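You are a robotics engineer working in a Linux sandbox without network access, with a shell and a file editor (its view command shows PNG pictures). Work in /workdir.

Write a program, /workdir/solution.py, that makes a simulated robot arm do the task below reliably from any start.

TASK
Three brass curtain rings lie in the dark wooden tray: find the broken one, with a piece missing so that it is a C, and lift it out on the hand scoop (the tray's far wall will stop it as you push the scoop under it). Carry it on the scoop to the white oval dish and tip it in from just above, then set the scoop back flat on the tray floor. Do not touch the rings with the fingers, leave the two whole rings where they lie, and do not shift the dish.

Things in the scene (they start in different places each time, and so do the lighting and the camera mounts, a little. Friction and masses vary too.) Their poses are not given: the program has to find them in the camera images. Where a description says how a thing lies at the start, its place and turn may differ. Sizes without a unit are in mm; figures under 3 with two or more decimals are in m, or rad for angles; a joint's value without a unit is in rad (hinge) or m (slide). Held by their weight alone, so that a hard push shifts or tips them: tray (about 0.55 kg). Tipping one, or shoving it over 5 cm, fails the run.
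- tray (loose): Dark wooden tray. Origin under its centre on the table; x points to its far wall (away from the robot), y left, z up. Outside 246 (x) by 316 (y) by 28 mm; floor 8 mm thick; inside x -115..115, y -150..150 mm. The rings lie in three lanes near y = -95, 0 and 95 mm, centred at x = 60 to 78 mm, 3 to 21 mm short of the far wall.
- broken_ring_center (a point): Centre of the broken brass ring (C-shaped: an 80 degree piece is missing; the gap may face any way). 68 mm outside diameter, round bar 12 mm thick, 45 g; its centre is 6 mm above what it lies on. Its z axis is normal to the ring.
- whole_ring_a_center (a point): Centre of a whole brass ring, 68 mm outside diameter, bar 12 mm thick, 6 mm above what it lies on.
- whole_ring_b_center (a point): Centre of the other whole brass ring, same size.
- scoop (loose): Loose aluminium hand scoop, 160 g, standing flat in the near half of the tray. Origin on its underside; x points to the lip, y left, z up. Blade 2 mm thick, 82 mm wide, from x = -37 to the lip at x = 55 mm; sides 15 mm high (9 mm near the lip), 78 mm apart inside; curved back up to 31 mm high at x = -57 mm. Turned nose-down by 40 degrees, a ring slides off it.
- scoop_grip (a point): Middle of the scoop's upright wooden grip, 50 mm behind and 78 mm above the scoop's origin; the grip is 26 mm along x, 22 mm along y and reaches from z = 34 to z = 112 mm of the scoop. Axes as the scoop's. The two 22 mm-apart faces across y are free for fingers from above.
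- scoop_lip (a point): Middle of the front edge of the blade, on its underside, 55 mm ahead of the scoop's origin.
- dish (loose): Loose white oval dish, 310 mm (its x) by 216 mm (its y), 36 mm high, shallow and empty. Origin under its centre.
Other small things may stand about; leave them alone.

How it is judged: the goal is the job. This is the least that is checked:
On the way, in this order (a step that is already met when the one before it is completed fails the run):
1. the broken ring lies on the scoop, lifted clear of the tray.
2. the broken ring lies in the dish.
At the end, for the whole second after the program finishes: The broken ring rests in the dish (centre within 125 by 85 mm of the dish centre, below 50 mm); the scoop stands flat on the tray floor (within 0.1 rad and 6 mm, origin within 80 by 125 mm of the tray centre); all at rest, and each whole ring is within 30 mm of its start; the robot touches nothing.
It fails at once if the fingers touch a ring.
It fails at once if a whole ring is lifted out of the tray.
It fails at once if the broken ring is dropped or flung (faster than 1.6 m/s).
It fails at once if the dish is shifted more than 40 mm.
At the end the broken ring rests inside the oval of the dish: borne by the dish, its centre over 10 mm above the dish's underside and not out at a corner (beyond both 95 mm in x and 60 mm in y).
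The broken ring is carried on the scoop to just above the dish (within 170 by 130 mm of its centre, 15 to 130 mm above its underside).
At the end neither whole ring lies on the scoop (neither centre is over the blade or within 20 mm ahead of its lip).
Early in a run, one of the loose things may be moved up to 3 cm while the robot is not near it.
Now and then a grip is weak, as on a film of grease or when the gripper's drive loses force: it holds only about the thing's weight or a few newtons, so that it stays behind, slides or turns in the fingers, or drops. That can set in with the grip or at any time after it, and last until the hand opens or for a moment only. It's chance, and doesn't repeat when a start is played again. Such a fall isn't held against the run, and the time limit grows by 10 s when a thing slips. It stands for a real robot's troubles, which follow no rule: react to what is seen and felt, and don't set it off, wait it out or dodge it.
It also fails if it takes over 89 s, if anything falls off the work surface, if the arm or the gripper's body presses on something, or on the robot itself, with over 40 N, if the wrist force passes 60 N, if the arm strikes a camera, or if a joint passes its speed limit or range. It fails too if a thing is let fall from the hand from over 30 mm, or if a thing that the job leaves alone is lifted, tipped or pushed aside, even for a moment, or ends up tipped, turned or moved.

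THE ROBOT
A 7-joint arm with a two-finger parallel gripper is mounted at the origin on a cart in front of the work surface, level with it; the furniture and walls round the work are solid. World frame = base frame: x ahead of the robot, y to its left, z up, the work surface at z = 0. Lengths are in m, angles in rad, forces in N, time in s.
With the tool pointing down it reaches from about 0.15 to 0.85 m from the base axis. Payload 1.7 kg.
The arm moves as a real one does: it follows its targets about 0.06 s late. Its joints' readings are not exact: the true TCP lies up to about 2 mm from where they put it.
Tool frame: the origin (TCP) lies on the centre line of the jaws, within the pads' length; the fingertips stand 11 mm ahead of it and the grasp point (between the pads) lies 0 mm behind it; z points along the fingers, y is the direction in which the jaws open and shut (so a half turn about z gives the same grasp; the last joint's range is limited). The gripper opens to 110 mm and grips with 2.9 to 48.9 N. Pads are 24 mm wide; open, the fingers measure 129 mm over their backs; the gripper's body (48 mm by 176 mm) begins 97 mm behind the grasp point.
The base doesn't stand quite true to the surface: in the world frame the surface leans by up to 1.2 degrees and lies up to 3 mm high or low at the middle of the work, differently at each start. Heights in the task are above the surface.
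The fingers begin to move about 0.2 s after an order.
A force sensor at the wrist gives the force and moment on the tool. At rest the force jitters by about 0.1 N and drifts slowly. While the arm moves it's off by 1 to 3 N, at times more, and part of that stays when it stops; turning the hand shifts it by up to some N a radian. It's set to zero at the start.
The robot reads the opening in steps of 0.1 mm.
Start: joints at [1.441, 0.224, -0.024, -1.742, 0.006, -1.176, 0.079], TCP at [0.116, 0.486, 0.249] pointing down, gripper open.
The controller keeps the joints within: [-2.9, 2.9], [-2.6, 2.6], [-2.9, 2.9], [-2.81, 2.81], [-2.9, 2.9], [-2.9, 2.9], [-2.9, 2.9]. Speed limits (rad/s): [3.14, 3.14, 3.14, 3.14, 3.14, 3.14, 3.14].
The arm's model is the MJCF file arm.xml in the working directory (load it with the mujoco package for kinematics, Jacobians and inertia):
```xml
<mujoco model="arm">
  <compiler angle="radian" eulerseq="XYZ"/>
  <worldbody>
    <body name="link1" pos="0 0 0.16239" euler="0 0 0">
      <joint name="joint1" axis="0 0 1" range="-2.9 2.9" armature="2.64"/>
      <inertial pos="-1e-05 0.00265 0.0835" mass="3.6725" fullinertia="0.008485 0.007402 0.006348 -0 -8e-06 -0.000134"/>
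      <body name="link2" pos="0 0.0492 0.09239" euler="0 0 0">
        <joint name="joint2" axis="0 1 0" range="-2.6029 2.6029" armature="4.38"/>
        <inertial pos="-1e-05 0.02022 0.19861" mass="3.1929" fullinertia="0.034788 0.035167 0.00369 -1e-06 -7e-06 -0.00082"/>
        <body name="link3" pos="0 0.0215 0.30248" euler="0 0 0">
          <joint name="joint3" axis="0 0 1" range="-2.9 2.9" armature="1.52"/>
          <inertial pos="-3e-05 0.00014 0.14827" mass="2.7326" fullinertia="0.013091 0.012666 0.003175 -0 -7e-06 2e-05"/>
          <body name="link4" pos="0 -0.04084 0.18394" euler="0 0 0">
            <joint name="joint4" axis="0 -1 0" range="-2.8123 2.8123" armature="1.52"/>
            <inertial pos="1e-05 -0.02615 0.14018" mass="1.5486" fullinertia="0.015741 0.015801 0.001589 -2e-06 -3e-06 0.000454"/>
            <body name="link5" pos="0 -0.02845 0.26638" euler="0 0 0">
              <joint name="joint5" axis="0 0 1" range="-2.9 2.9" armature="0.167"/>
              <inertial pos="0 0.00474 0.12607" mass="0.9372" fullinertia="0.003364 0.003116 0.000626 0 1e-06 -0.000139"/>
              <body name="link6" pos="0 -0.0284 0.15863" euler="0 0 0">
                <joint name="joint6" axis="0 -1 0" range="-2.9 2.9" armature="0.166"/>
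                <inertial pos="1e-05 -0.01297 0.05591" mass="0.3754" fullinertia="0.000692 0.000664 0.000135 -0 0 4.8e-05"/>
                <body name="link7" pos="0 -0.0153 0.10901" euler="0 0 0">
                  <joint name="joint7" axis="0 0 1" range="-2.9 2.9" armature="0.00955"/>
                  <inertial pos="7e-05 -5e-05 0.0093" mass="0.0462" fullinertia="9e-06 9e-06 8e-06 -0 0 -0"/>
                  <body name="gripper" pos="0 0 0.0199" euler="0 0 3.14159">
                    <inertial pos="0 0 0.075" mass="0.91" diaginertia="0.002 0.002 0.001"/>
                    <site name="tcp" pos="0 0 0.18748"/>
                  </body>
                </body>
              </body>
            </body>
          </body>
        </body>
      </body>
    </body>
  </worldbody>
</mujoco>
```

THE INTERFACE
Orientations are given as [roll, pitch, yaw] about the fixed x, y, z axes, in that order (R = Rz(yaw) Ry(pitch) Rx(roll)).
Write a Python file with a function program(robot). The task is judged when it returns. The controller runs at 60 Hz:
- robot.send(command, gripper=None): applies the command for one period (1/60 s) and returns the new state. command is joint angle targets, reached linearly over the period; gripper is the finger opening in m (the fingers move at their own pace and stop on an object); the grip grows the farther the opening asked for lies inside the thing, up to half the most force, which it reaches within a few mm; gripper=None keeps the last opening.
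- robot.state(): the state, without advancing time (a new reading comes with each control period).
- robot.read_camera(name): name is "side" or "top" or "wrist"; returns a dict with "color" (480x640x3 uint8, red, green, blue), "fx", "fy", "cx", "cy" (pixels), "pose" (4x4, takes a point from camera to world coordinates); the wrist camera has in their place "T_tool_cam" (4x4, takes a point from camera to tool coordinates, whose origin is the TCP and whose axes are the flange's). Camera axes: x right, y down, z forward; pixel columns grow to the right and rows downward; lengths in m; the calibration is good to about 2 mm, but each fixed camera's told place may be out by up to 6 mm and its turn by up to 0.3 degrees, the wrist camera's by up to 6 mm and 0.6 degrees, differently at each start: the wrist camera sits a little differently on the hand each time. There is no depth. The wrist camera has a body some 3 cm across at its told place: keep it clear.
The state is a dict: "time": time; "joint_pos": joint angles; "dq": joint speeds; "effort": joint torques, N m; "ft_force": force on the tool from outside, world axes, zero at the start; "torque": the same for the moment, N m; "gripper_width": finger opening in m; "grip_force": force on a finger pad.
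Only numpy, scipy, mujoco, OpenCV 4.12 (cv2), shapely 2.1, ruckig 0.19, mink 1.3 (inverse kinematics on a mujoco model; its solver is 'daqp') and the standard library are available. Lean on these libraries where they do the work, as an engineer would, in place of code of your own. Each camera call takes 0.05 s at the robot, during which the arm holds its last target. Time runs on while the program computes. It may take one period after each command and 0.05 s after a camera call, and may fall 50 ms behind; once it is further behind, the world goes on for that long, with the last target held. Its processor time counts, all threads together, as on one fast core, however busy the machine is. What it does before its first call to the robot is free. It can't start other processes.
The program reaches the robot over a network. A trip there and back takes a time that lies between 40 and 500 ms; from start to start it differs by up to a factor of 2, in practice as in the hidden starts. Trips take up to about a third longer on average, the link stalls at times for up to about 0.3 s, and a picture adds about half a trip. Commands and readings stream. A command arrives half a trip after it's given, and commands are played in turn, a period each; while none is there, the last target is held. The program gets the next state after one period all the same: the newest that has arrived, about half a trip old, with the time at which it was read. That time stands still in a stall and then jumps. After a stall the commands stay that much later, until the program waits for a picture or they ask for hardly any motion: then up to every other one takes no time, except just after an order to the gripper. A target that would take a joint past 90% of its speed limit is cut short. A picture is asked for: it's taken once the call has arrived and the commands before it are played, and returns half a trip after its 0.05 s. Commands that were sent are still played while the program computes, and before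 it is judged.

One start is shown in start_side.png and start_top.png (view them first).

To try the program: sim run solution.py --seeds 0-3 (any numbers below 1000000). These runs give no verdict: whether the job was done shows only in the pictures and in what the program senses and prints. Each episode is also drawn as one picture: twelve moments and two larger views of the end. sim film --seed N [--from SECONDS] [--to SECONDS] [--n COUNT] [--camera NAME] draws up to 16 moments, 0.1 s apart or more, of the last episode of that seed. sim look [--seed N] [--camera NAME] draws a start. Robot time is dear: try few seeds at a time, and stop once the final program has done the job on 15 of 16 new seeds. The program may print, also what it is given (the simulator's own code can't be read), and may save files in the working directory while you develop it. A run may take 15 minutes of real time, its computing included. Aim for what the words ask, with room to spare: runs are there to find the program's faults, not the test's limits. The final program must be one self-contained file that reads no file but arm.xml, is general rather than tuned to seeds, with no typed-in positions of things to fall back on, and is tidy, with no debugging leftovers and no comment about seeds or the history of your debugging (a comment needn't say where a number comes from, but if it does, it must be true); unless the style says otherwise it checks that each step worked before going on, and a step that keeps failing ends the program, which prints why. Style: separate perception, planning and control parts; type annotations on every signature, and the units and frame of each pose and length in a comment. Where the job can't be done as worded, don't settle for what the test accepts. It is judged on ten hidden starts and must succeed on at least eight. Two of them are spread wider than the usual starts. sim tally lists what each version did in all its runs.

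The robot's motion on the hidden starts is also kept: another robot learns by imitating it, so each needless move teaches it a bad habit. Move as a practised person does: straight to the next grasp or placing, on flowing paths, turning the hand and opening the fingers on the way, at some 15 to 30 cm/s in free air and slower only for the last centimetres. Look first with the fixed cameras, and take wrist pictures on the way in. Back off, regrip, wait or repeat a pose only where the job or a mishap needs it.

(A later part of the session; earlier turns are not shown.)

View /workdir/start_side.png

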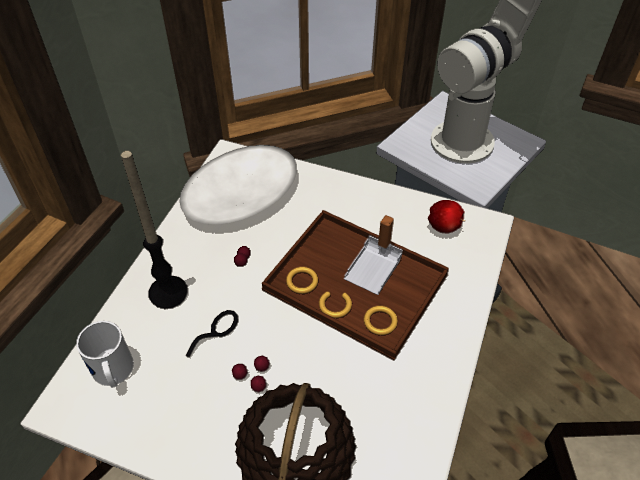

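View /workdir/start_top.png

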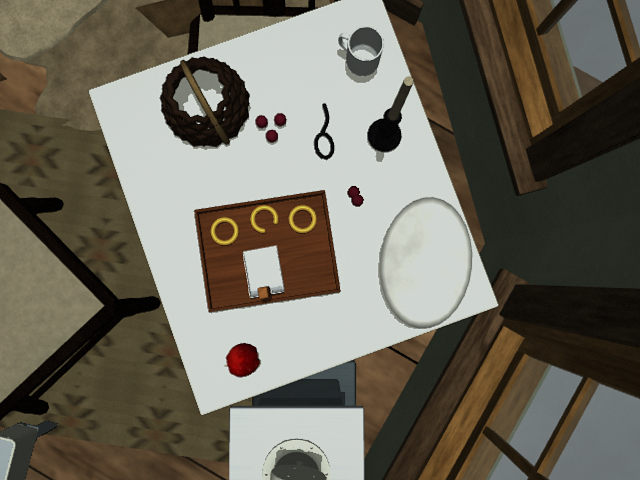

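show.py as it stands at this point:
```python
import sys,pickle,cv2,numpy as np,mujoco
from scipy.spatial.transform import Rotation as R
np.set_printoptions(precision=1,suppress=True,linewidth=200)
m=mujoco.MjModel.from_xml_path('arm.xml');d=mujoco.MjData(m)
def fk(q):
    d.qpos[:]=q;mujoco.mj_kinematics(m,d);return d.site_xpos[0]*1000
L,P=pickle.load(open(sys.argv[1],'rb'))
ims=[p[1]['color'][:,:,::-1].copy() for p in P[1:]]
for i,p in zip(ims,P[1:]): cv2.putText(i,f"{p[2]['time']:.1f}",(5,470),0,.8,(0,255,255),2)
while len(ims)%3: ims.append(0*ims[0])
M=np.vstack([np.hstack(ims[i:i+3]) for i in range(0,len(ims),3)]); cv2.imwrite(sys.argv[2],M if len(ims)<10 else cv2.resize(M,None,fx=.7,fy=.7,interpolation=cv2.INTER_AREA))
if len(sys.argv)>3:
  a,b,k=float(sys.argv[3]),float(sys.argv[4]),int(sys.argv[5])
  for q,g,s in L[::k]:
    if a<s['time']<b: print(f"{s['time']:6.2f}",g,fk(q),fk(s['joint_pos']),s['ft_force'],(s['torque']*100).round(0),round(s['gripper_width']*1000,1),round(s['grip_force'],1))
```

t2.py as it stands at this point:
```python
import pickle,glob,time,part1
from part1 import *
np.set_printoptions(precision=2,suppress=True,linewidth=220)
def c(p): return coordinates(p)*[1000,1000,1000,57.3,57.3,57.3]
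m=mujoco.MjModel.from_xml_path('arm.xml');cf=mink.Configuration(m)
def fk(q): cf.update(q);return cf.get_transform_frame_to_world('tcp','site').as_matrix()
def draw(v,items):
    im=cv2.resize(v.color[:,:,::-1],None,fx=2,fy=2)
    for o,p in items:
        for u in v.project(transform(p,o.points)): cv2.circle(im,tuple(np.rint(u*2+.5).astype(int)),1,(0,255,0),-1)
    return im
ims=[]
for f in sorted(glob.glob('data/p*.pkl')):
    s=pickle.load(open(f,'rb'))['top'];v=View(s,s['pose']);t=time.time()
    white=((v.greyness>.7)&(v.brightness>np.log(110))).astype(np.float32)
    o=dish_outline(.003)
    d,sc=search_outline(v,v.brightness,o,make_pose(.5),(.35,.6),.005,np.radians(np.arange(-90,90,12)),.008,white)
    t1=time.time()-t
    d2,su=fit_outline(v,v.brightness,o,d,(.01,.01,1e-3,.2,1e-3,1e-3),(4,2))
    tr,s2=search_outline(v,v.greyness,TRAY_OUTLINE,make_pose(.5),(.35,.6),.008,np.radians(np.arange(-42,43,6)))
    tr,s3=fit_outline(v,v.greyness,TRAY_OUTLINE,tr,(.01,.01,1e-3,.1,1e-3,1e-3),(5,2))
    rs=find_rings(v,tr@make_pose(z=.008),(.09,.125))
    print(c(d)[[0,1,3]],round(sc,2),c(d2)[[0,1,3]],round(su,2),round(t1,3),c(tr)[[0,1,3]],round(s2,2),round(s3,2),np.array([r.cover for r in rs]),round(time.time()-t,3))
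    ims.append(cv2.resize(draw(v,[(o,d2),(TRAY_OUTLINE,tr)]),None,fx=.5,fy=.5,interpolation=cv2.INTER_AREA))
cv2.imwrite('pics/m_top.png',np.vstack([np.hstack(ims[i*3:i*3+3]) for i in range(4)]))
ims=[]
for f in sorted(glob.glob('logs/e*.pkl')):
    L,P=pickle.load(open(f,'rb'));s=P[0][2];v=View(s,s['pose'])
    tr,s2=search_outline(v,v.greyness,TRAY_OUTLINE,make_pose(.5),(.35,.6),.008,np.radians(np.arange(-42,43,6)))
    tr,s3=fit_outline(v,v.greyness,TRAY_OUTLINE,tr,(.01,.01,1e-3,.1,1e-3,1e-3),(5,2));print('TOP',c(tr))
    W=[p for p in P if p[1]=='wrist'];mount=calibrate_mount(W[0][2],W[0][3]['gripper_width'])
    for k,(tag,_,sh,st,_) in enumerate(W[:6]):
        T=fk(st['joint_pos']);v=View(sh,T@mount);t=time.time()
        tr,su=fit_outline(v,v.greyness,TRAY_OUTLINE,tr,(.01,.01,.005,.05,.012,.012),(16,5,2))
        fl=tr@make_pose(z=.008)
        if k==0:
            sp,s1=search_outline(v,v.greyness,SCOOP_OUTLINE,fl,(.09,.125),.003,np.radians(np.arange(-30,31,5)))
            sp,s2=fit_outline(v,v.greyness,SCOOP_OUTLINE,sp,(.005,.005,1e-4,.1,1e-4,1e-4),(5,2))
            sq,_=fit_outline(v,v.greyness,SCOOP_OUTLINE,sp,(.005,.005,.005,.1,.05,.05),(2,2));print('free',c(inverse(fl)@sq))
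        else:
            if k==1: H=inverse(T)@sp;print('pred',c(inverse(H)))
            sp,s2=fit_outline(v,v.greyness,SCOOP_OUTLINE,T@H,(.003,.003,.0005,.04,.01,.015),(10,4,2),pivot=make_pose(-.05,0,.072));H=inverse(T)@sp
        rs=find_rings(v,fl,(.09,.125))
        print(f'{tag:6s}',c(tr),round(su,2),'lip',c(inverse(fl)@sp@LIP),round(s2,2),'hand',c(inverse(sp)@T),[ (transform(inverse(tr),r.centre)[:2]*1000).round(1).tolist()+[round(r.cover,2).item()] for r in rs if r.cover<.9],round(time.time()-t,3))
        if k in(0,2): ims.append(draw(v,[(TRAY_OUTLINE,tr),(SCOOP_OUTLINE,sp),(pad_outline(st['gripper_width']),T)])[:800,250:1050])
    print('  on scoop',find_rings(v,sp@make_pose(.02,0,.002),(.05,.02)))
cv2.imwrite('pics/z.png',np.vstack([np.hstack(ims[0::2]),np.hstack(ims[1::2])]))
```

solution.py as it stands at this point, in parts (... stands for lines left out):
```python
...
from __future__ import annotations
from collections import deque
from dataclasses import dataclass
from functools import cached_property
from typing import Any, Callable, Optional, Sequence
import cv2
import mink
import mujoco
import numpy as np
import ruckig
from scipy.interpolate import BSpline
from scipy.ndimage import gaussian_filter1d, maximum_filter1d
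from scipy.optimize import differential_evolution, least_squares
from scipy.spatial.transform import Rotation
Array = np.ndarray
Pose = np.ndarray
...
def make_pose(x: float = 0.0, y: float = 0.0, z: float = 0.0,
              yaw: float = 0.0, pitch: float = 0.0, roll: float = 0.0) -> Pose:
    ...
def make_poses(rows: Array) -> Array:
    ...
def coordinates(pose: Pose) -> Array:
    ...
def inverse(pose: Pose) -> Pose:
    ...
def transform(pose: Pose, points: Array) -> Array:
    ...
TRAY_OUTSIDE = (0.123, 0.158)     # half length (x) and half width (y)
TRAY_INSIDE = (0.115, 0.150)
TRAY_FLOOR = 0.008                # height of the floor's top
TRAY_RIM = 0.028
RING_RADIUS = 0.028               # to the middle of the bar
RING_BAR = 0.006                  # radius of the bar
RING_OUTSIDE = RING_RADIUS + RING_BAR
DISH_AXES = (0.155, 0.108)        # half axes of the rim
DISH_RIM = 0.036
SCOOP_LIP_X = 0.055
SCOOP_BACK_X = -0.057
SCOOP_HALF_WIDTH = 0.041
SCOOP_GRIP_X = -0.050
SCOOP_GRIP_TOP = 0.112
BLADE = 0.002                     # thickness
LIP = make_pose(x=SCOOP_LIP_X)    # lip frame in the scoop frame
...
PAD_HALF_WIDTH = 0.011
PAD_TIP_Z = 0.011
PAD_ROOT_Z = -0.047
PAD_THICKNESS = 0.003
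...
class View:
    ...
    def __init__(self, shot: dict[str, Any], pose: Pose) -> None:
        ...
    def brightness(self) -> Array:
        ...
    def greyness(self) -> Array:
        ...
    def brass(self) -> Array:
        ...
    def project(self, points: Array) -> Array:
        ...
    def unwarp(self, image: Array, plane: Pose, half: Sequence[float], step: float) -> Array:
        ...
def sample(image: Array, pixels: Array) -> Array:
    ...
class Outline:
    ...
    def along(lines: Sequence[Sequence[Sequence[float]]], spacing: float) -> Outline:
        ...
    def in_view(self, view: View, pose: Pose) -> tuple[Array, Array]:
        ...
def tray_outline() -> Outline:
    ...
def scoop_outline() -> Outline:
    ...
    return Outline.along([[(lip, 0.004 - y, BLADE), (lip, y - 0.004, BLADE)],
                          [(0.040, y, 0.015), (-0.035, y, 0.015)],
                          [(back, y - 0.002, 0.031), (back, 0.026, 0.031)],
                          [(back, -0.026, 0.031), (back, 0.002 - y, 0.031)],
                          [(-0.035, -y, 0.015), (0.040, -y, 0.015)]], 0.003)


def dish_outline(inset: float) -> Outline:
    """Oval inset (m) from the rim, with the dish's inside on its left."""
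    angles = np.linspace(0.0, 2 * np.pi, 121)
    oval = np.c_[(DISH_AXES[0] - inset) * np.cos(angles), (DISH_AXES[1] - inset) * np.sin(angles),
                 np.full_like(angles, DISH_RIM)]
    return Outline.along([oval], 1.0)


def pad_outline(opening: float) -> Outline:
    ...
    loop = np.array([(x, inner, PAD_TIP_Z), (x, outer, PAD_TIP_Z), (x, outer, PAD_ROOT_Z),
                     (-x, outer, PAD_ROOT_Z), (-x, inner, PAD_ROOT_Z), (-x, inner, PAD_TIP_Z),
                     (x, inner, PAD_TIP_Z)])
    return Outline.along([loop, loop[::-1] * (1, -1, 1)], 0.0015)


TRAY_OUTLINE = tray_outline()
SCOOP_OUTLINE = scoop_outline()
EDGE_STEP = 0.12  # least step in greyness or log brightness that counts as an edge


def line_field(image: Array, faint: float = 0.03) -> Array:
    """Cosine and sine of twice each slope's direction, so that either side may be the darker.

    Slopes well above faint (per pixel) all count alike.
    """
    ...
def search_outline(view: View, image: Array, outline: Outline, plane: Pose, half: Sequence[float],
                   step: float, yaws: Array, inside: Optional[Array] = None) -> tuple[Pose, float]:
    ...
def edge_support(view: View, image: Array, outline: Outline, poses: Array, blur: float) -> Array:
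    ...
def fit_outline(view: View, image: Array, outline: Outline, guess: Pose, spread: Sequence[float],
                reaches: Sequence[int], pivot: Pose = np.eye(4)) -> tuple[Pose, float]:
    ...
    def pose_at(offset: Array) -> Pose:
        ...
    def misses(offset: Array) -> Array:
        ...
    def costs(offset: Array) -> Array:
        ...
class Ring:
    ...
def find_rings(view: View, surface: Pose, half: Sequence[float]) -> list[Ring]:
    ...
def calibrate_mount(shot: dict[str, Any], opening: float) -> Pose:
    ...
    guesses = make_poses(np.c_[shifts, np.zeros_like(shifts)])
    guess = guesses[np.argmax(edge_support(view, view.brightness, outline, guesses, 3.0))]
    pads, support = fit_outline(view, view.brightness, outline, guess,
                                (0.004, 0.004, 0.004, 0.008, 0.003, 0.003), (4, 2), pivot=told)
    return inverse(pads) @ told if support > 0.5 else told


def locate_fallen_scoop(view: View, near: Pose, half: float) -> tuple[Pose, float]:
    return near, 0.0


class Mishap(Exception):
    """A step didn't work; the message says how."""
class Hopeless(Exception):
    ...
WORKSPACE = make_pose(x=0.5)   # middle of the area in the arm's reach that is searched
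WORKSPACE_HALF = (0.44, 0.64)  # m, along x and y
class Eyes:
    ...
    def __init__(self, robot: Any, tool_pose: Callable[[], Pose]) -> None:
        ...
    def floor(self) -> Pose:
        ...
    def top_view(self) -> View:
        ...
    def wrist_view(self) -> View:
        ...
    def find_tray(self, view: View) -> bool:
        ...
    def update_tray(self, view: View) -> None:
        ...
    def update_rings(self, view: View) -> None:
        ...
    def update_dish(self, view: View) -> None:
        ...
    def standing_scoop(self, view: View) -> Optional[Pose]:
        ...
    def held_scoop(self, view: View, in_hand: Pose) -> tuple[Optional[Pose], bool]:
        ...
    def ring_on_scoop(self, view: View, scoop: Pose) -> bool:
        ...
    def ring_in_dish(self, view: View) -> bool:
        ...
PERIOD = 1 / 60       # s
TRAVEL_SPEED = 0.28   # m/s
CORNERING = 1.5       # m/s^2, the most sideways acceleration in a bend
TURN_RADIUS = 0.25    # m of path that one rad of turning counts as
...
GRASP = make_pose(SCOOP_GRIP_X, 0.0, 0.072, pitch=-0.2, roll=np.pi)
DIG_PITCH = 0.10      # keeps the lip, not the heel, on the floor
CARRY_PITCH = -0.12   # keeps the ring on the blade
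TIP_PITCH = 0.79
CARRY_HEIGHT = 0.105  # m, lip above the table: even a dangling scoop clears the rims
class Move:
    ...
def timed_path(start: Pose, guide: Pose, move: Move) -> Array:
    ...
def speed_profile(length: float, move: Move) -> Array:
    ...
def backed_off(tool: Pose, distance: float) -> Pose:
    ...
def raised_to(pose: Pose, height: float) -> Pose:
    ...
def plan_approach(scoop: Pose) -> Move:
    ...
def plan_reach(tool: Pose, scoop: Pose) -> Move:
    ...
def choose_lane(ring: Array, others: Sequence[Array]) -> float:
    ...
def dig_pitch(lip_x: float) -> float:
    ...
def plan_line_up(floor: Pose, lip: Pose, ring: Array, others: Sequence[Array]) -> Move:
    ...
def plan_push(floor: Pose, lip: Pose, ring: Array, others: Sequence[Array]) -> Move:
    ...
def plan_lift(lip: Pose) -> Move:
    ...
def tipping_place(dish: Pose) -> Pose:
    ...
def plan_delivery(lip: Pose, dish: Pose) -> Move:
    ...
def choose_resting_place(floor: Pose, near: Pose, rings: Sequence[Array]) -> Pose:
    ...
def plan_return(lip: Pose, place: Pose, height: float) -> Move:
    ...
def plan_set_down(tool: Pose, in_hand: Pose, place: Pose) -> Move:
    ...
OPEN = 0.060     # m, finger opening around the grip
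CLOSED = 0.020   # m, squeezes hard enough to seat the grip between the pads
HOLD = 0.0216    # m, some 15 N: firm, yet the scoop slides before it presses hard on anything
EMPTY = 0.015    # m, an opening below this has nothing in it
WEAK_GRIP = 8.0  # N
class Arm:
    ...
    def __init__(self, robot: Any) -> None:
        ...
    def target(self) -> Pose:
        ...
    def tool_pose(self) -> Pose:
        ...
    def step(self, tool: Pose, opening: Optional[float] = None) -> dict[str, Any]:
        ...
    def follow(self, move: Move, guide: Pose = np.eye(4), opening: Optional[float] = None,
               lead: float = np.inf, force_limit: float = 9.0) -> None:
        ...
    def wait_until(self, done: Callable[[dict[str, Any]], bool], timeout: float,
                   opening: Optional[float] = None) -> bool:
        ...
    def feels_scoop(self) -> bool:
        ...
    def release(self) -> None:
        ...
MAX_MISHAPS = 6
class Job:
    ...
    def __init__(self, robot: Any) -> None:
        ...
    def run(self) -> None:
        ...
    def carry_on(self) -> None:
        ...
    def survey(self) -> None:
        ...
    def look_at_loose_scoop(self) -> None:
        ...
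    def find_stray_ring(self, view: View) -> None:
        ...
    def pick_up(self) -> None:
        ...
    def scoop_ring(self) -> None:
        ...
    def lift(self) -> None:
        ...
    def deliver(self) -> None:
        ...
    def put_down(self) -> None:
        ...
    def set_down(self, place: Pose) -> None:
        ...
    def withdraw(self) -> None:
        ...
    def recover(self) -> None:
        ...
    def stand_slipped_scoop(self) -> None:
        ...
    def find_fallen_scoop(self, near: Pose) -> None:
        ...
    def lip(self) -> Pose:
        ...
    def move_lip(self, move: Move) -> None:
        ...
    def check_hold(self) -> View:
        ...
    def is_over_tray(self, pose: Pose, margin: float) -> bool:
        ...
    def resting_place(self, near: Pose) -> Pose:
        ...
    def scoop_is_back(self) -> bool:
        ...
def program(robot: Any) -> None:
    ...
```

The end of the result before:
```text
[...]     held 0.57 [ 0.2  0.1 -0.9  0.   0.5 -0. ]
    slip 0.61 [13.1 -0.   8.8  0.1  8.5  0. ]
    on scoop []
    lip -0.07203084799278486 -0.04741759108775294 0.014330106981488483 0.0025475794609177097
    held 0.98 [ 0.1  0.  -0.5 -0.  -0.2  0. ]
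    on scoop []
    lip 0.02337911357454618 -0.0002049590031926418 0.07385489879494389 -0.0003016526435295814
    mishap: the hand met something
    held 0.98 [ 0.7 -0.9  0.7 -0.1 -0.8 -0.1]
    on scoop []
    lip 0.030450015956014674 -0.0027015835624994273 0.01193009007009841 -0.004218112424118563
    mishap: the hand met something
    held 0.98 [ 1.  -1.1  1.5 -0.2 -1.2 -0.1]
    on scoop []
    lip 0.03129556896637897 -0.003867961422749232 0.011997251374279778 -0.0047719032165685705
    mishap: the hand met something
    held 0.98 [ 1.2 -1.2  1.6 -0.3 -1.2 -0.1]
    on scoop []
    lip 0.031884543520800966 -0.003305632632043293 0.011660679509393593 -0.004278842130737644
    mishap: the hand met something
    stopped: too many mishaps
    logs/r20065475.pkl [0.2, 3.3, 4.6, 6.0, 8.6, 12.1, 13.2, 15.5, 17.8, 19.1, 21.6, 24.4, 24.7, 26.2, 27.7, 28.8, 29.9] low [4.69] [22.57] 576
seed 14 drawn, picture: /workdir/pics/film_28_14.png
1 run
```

```bash
cd /workdir; python show.py logs/r20065475.pkl pics/a.png 16 18 5 | cut -c1-130; python - <<'E'
import pickle,cv2,numpy as np
ims=[pickle.load(open(f'logs/{f}.pkl','rb'))[1][-1][1]['color'][:,:,::-1] for f in('r19954324','r19985297','r20014574')]
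cv2.imwrite('pics/b.png',np.hstack(ims))
E
```

View /workdir/pics/a.png

View /workdir/pics/b.png

View /workdir/pics/film_26_12.png

```text
 16.08 0.02195 [554.6  54.2 142.8] [553.2  54.3 171.6] [-0.3  0.5 -1.7] [-1. 24. -0.] 22.0 1.7
 16.16 0.02195 [554.4  54.2 138. ] [553.6  54.4 159. ] [-0.4  0.2 -2.3] [-2. 26. -1.] 22.0 1.7
 16.25 0.02195 [553.5  54.  133.7] [553.8  54.2 145.9] [-0.6  0.2 -2.6] [-4. 26.  0.] 22.0 1.7
 16.33 0.02195 [551.9  53.8 129.8] [553.8  54.  139.2] [-0.1  0.2 -2.7] [-3. 26.  1.] 22.0 1.7
 16.42 0.02195 [549.7  53.5 126.4] [554.   53.8 135.7] [ 0.7  0.2 -2. ] [-2. 23.  0.] 22.0 1.7
 16.50 0.02195 [546.7  53.1 123.6] [553.3  53.8 132.3] [-0.1 -0.2 -1.3] [-5. 19. -0.] 22.0 1.7
 16.58 0.02195 [543.4  52.6 120.8] [551.5  53.6 128.8] [-0.2  0.8 -1.3] [-2. 19. -1.] 22.0 1.7
 16.67 0.02195 [540.2  52.1 117.9] [548.8  53.2 125.4] [ 0.2  0.7 -1.2] [-0. 20. -1.] 22.0 1.7
 16.75 0.02195 [537.   51.7 114.9] [545.5  52.1 122. ] [-0.1  0.4 -0.7] [ 1. 22.  1.] 22.0 1.7
 16.83 0.02195 [533.8  51.2 111.8] [542.4  51.6 119.3] [-0.7  0.6  2.5] [3. 3. 3.] 22.0 4.9
 16.92 0.02195 [530.7  50.7 108.8] [539.7  51.3 117. ] [-0.4  0.4  5.1] [-0. -1.  2.] 22.1 8.3
 17.00 0.02195 [527.8  50.3 105.8] [536.8  51.  114.6] [-1.8  1.1  9.1] [-3. -4.  3.] 22.1 12.3
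 17.08 0.02195 [526.2  50.1 104.2] [534.3  50.5 112.3] [-3.3  1.8 13.4] [ 3. -5.  2.] 22.3 15.1
 17.16 0.02195 [526.2  50.1 104.1] [531.8  50.5 110.2] [-5.1  3.1 17.9] [35. 16. 11.] 22.3 15.2
 17.25 0.02195 [527.2  50.1 105.2] [528.4  50.2 107.1] [-4.8  2.1 12.8] [13. 25.  5.] 22.3 13.9
 17.33 0.02195 [529.9  50.3 108.1] [526.7  49.8 105.6] [-2.6  0.8  7.6] [-20.   4.  -5.] 22.3 13.7
 17.42 0.02195 [532.2  50.4 110.5] [526.8  49.8 105.6] [-2.5  0.5  7.5] [-23.   5.  -5.] 22.3 13.7
 17.50 0.02195 [532.6  50.4 110.9] [527.9  50.4 106.6] [-0.9 -0.4  2. ] [-35.  10.  -9.] 22.3 13.1
 17.96 0.02195 [532.7  50.4 111. ] [532.4  51.  110.7] [-0.3  0.8 -0.3] [ 2. 19.  2.] 22.0 4.3
```

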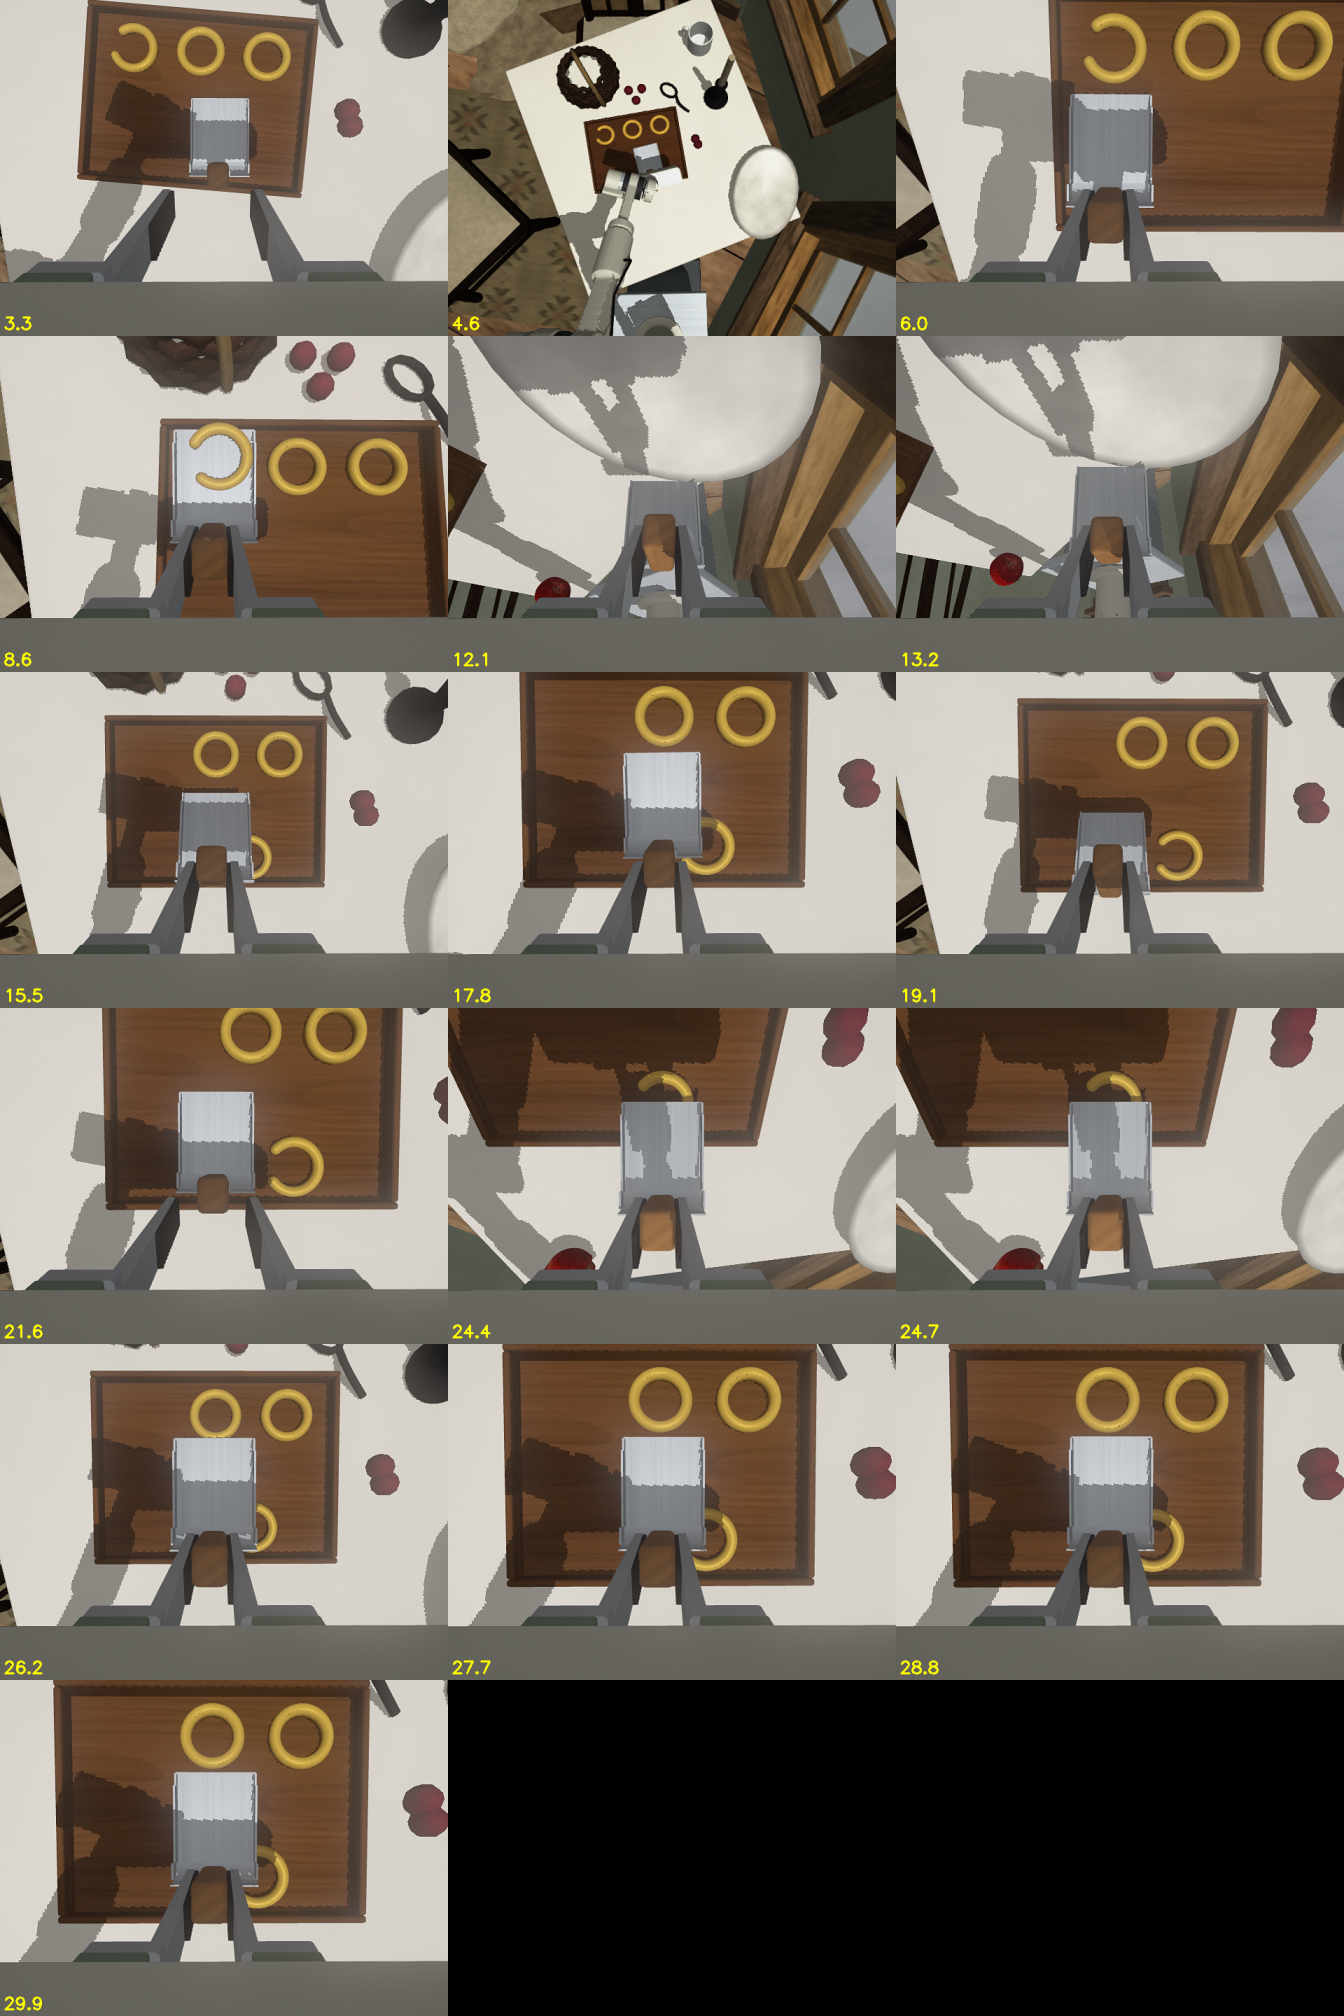

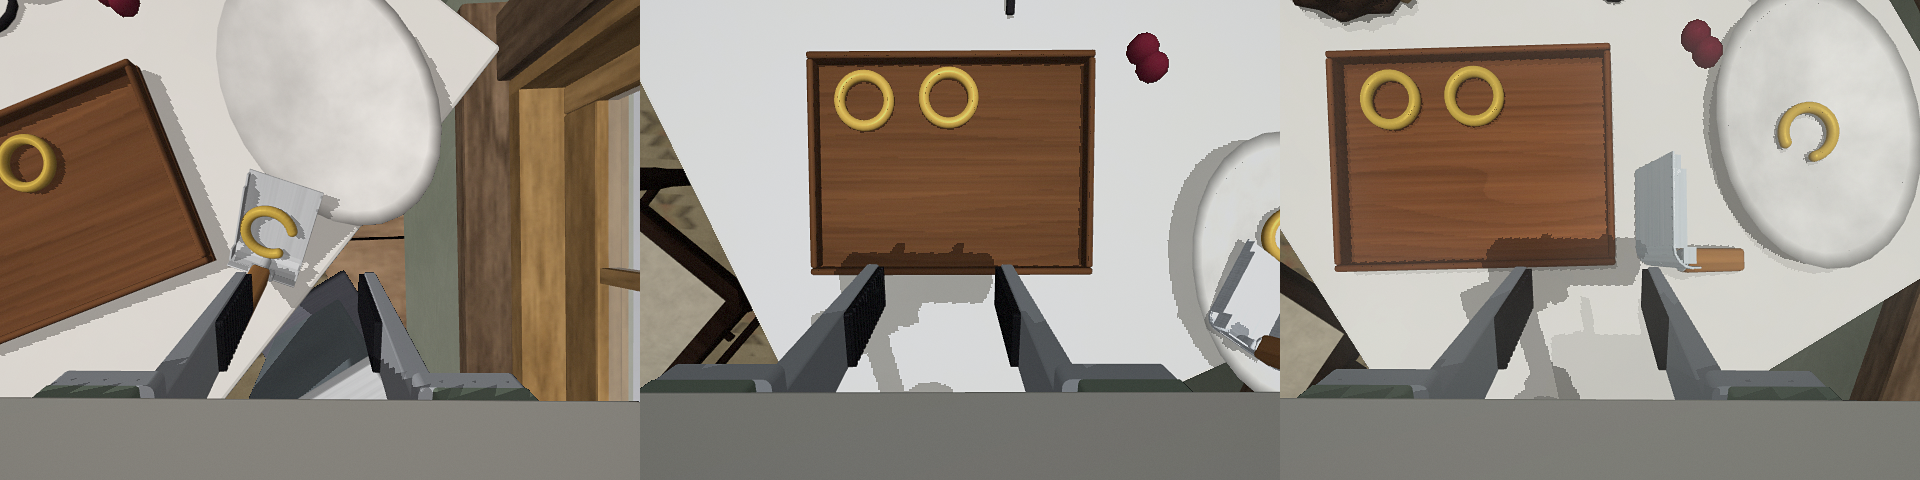

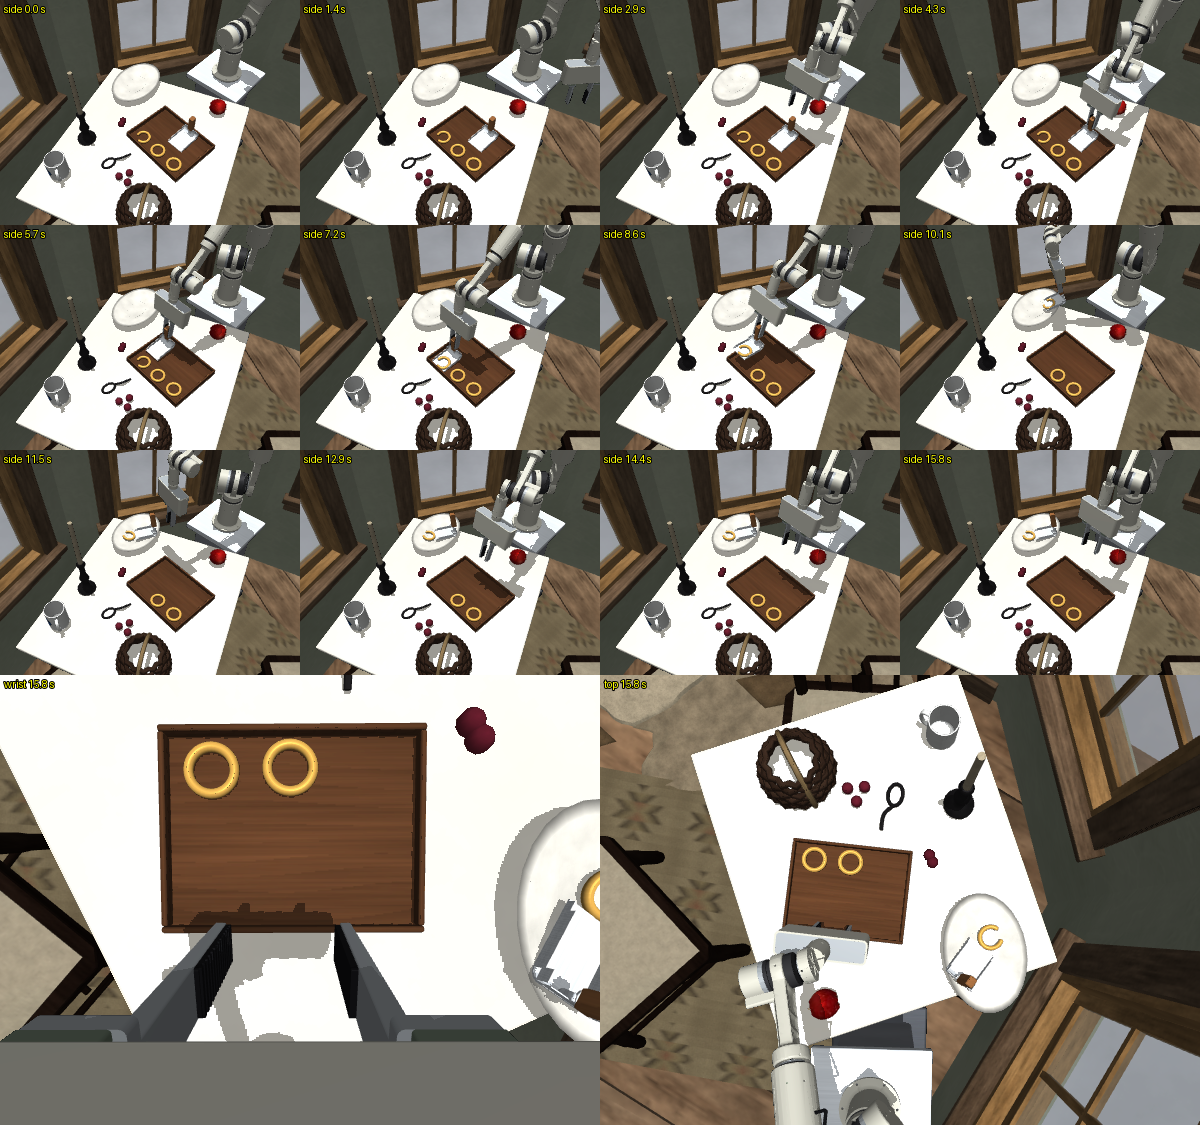

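```bash
cd /workdir; python - <<'E'
s=open('part1.py').read()
s=s[:s.index("def locate_fallen_scoop")]+'''def locate_fallen_scoop(view: View, near: Pose, half: float, turn: float) -> tuple[Pose, float]:
    """Pose, and score up to 1, of a scoop that may stand tilted on any background.

    Its grip's top is sought within +-half (m), and its heading within +-turn (rad), of a level pose
    on the table.
    """
    top = make_pose(SCOOP_GRIP_X, 0.0, SCOOP_GRIP_TOP)
    lines = line_field(view.brightness, 0.02) + line_field(view.greyness, 0.02)
    wood = (view.greyness < 0.62) * (1.0 - view.brass)
    metal = np.maximum(view.greyness > 0.75, view.brass)
    grip_points = np.array([(SCOOP_GRIP_X + x, y, z) for x in (-0.008, 0.008) for y in (-0.006, 0.006)
                            for z in (0.06, 0.085, SCOOP_GRIP_TOP)])
    blade_points = np.array([(x, y, BLADE) for x in (-0.01, 0.02, 0.048) for y in (-0.032, 0.0, 0.032)])

    def poses_at(rows: Array) -> Array:
        return near @ make_pose(SCOOP_GRIP_X) @ make_poses(rows) @ inverse(top)

    def costs(columns: Array, field: Array) -> Array:
        poses = poses_at(columns.T)
        pixels, normals = FALLEN_SCOOP_OUTLINE.in_view(view, poses)
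        seen = np.nan_to_num(sample(field, pixels))
        across = seen[..., 0] * (2 * normals[..., 0] ** 2 - 1) + seen[..., 1] * 2 * normals.prod(axis=-1)
        colours = [np.nan_to_num(sample(mask, view.project(transform(poses, points)))).mean(axis=1)
                   for mask, points in ((wood, grip_points), (metal, blade_points))]
        return -np.minimum(across, 0.6).mean(axis=1) / 0.6 + (2 - sum(colours)) / 2

    bounds = np.array([(-half, half), (-half, half), (0.09, 0.16), (-turn, turn), (-0.6, 0.6), (-0.6, 0.6)])
    random = np.random.default_rng(0)
    rows = random.uniform(*bounds.T, (20000, 6))
    on_wood = sample(wood, view.project(transform(poses_at(rows), top[None, :3, 3])))[:, 0] > 0.5
    rows = np.r_[rows[on_wood], rows[:200]][:5000]
    coarse, fine = (cv2.GaussianBlur(lines, (0, 0), blur) * gain for blur, gain in ((3.0, 1.5), (1.2, 1.0)))
    rows = rows[np.argsort(costs(rows.T, coarse))[:150]]
    for field, rounds in ((coarse, 50), (fine, 50)):
        result = differential_evolution(costs, bounds, (field,), "rand1bin", rounds, init=rows, tol=1e-3,
                                        mutation=(0.3, 0.8), recombination=0.9, rng=random, polish=False,
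                                        updating="deferred", vectorized=True)
        rows = result.population
    return poses_at(result.x[None])[0], -result.fun
'''
s=s.replace('''def dish_outline(''','''def fallen_scoop_outline() -> Outline:
    """The scoop's edges that show from above on any background, the grip's included."""
    lip, back, y = SCOOP_LIP_X, SCOOP_BACK_X, SCOOP_HALF_WIDTH - 0.001
    corners = [(SCOOP_GRIP_X + 0.013 * x, 0.011 * side, SCOOP_GRIP_TOP - 0.002)
               for x, side in ((1, 1), (-1, 1), (-1, -1), (1, -1), (1, 1))]
    sides = [[(0.050, side * y, 0.012), (-0.035, side * y, 0.015)] for side in (-1, 1)]
    posts = [[corner, (*corner[:2], 0.06)] for corner in corners[:4]]
    ends = [[(lip, -y, BLADE), (lip, y, BLADE)], [(back, -y, 0.031), (back, y, 0.031)]]
    return Outline.along([corners, corners, *sides, *posts, *ends], 0.008)


def dish_outline(''').replace("SCOOP_OUTLINE = scoop_outline()\n","SCOOP_OUTLINE = scoop_outline()\nFALLEN_SCOOP_OUTLINE = fallen_scoop_outline()\n")
open('part1.py','w').write(s)
E
cat part1.py part2.py part3.py > solution.py
cat > t5.py <<'E'
import pickle,glob,time,sys,solution as S
from solution import *
np.set_printoptions(precision=1,suppress=True,linewidth=220)
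def c(p): return coordinates(p)*[1000,1000,1000,57.3,57.3,57.3]
m=mujoco.MjModel.from_xml_path('arm.xml');cf=mink.Configuration(m)
def fk(q): cf.update(q);return cf.get_transform_frame_to_world('tcp','site').as_matrix()
ims=[]
for a in sys.argv[1:]:
    f,k=a.split(':');L,P=pickle.load(open(f'logs/{f}.pkl','rb'));mount=calibrate_mount(P[1][1],P[1][2]['gripper_width']);p=P[int(k)]
    T=fk(p[2]['joint_pos']);v=View(p[1],T@mount);x,y,z,yaw,_,_=coordinates(T@make_pose(z=T[2,3]-.075)@inverse(GRASP))
    t=time.process_time();sp,sc=locate_fallen_scoop(v,make_pose(x,y,0,yaw),.13,1.3);print(a,c(sp),round(sc,2),round(time.process_time()-t,2))
    im=cv2.resize(v.color[:,:,::-1],None,fx=2,fy=2)
    U=v.project(transform(sp,FALLEN_SCOOP_OUTLINE.points))*2+.5
    for u in U: cv2.circle(im,tuple(np.rint(u).astype(int)),2,(0,200,0),-1)
    u,w=np.clip(U.mean(0).astype(int),(200,200),(1080,760));ims.append(im[w-200:w+200,u-200:u+200])
while len(ims)%4: ims.append(ims[0]*0)
cv2.imwrite('pics/z.png',np.vstack([np.hstack(ims[i:i+4]) for i in range(0,len(ims),4)]))
E
python t5.py r19954324:-1 r20014574:-1 r20065475:1 r19908187:1 r19909064:-1 r19910367:-1 r19903336:1 r19985297:-1
```

View /workdir/pics/z.png

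```text
r19954324:-1 [ 324.3 -172.1   31.1   20.     0.5   16.5] 0.39 0.45
r20014574:-1 [491.5 -64.   66.2 -76.9 -34.1  -8.5] 0.3 0.5
r20065475:1 [590.8  21.1 -14.6  14.5   1.   -2.5] 0.57 0.5
r19908187:1 [429.1 211.3  21.9  -7.1   6.2  -1.5] 0.44 0.51
r19909064:-1 [475.5  54.8 -24.7   5.9   9.1  -1.7] 0.69 0.48
r19910367:-1 [506.4   9.   47.2   2.6  10.9 -29.7] 0.52 0.48
r19903336:1 [523.  365.1  31.5  69.8 -27.3  33.2] 0.42 0.5
r19985297:-1 [ 565.5 -126.9   64.6  -78.   -32.   -28.9] 0.25 0.51
```

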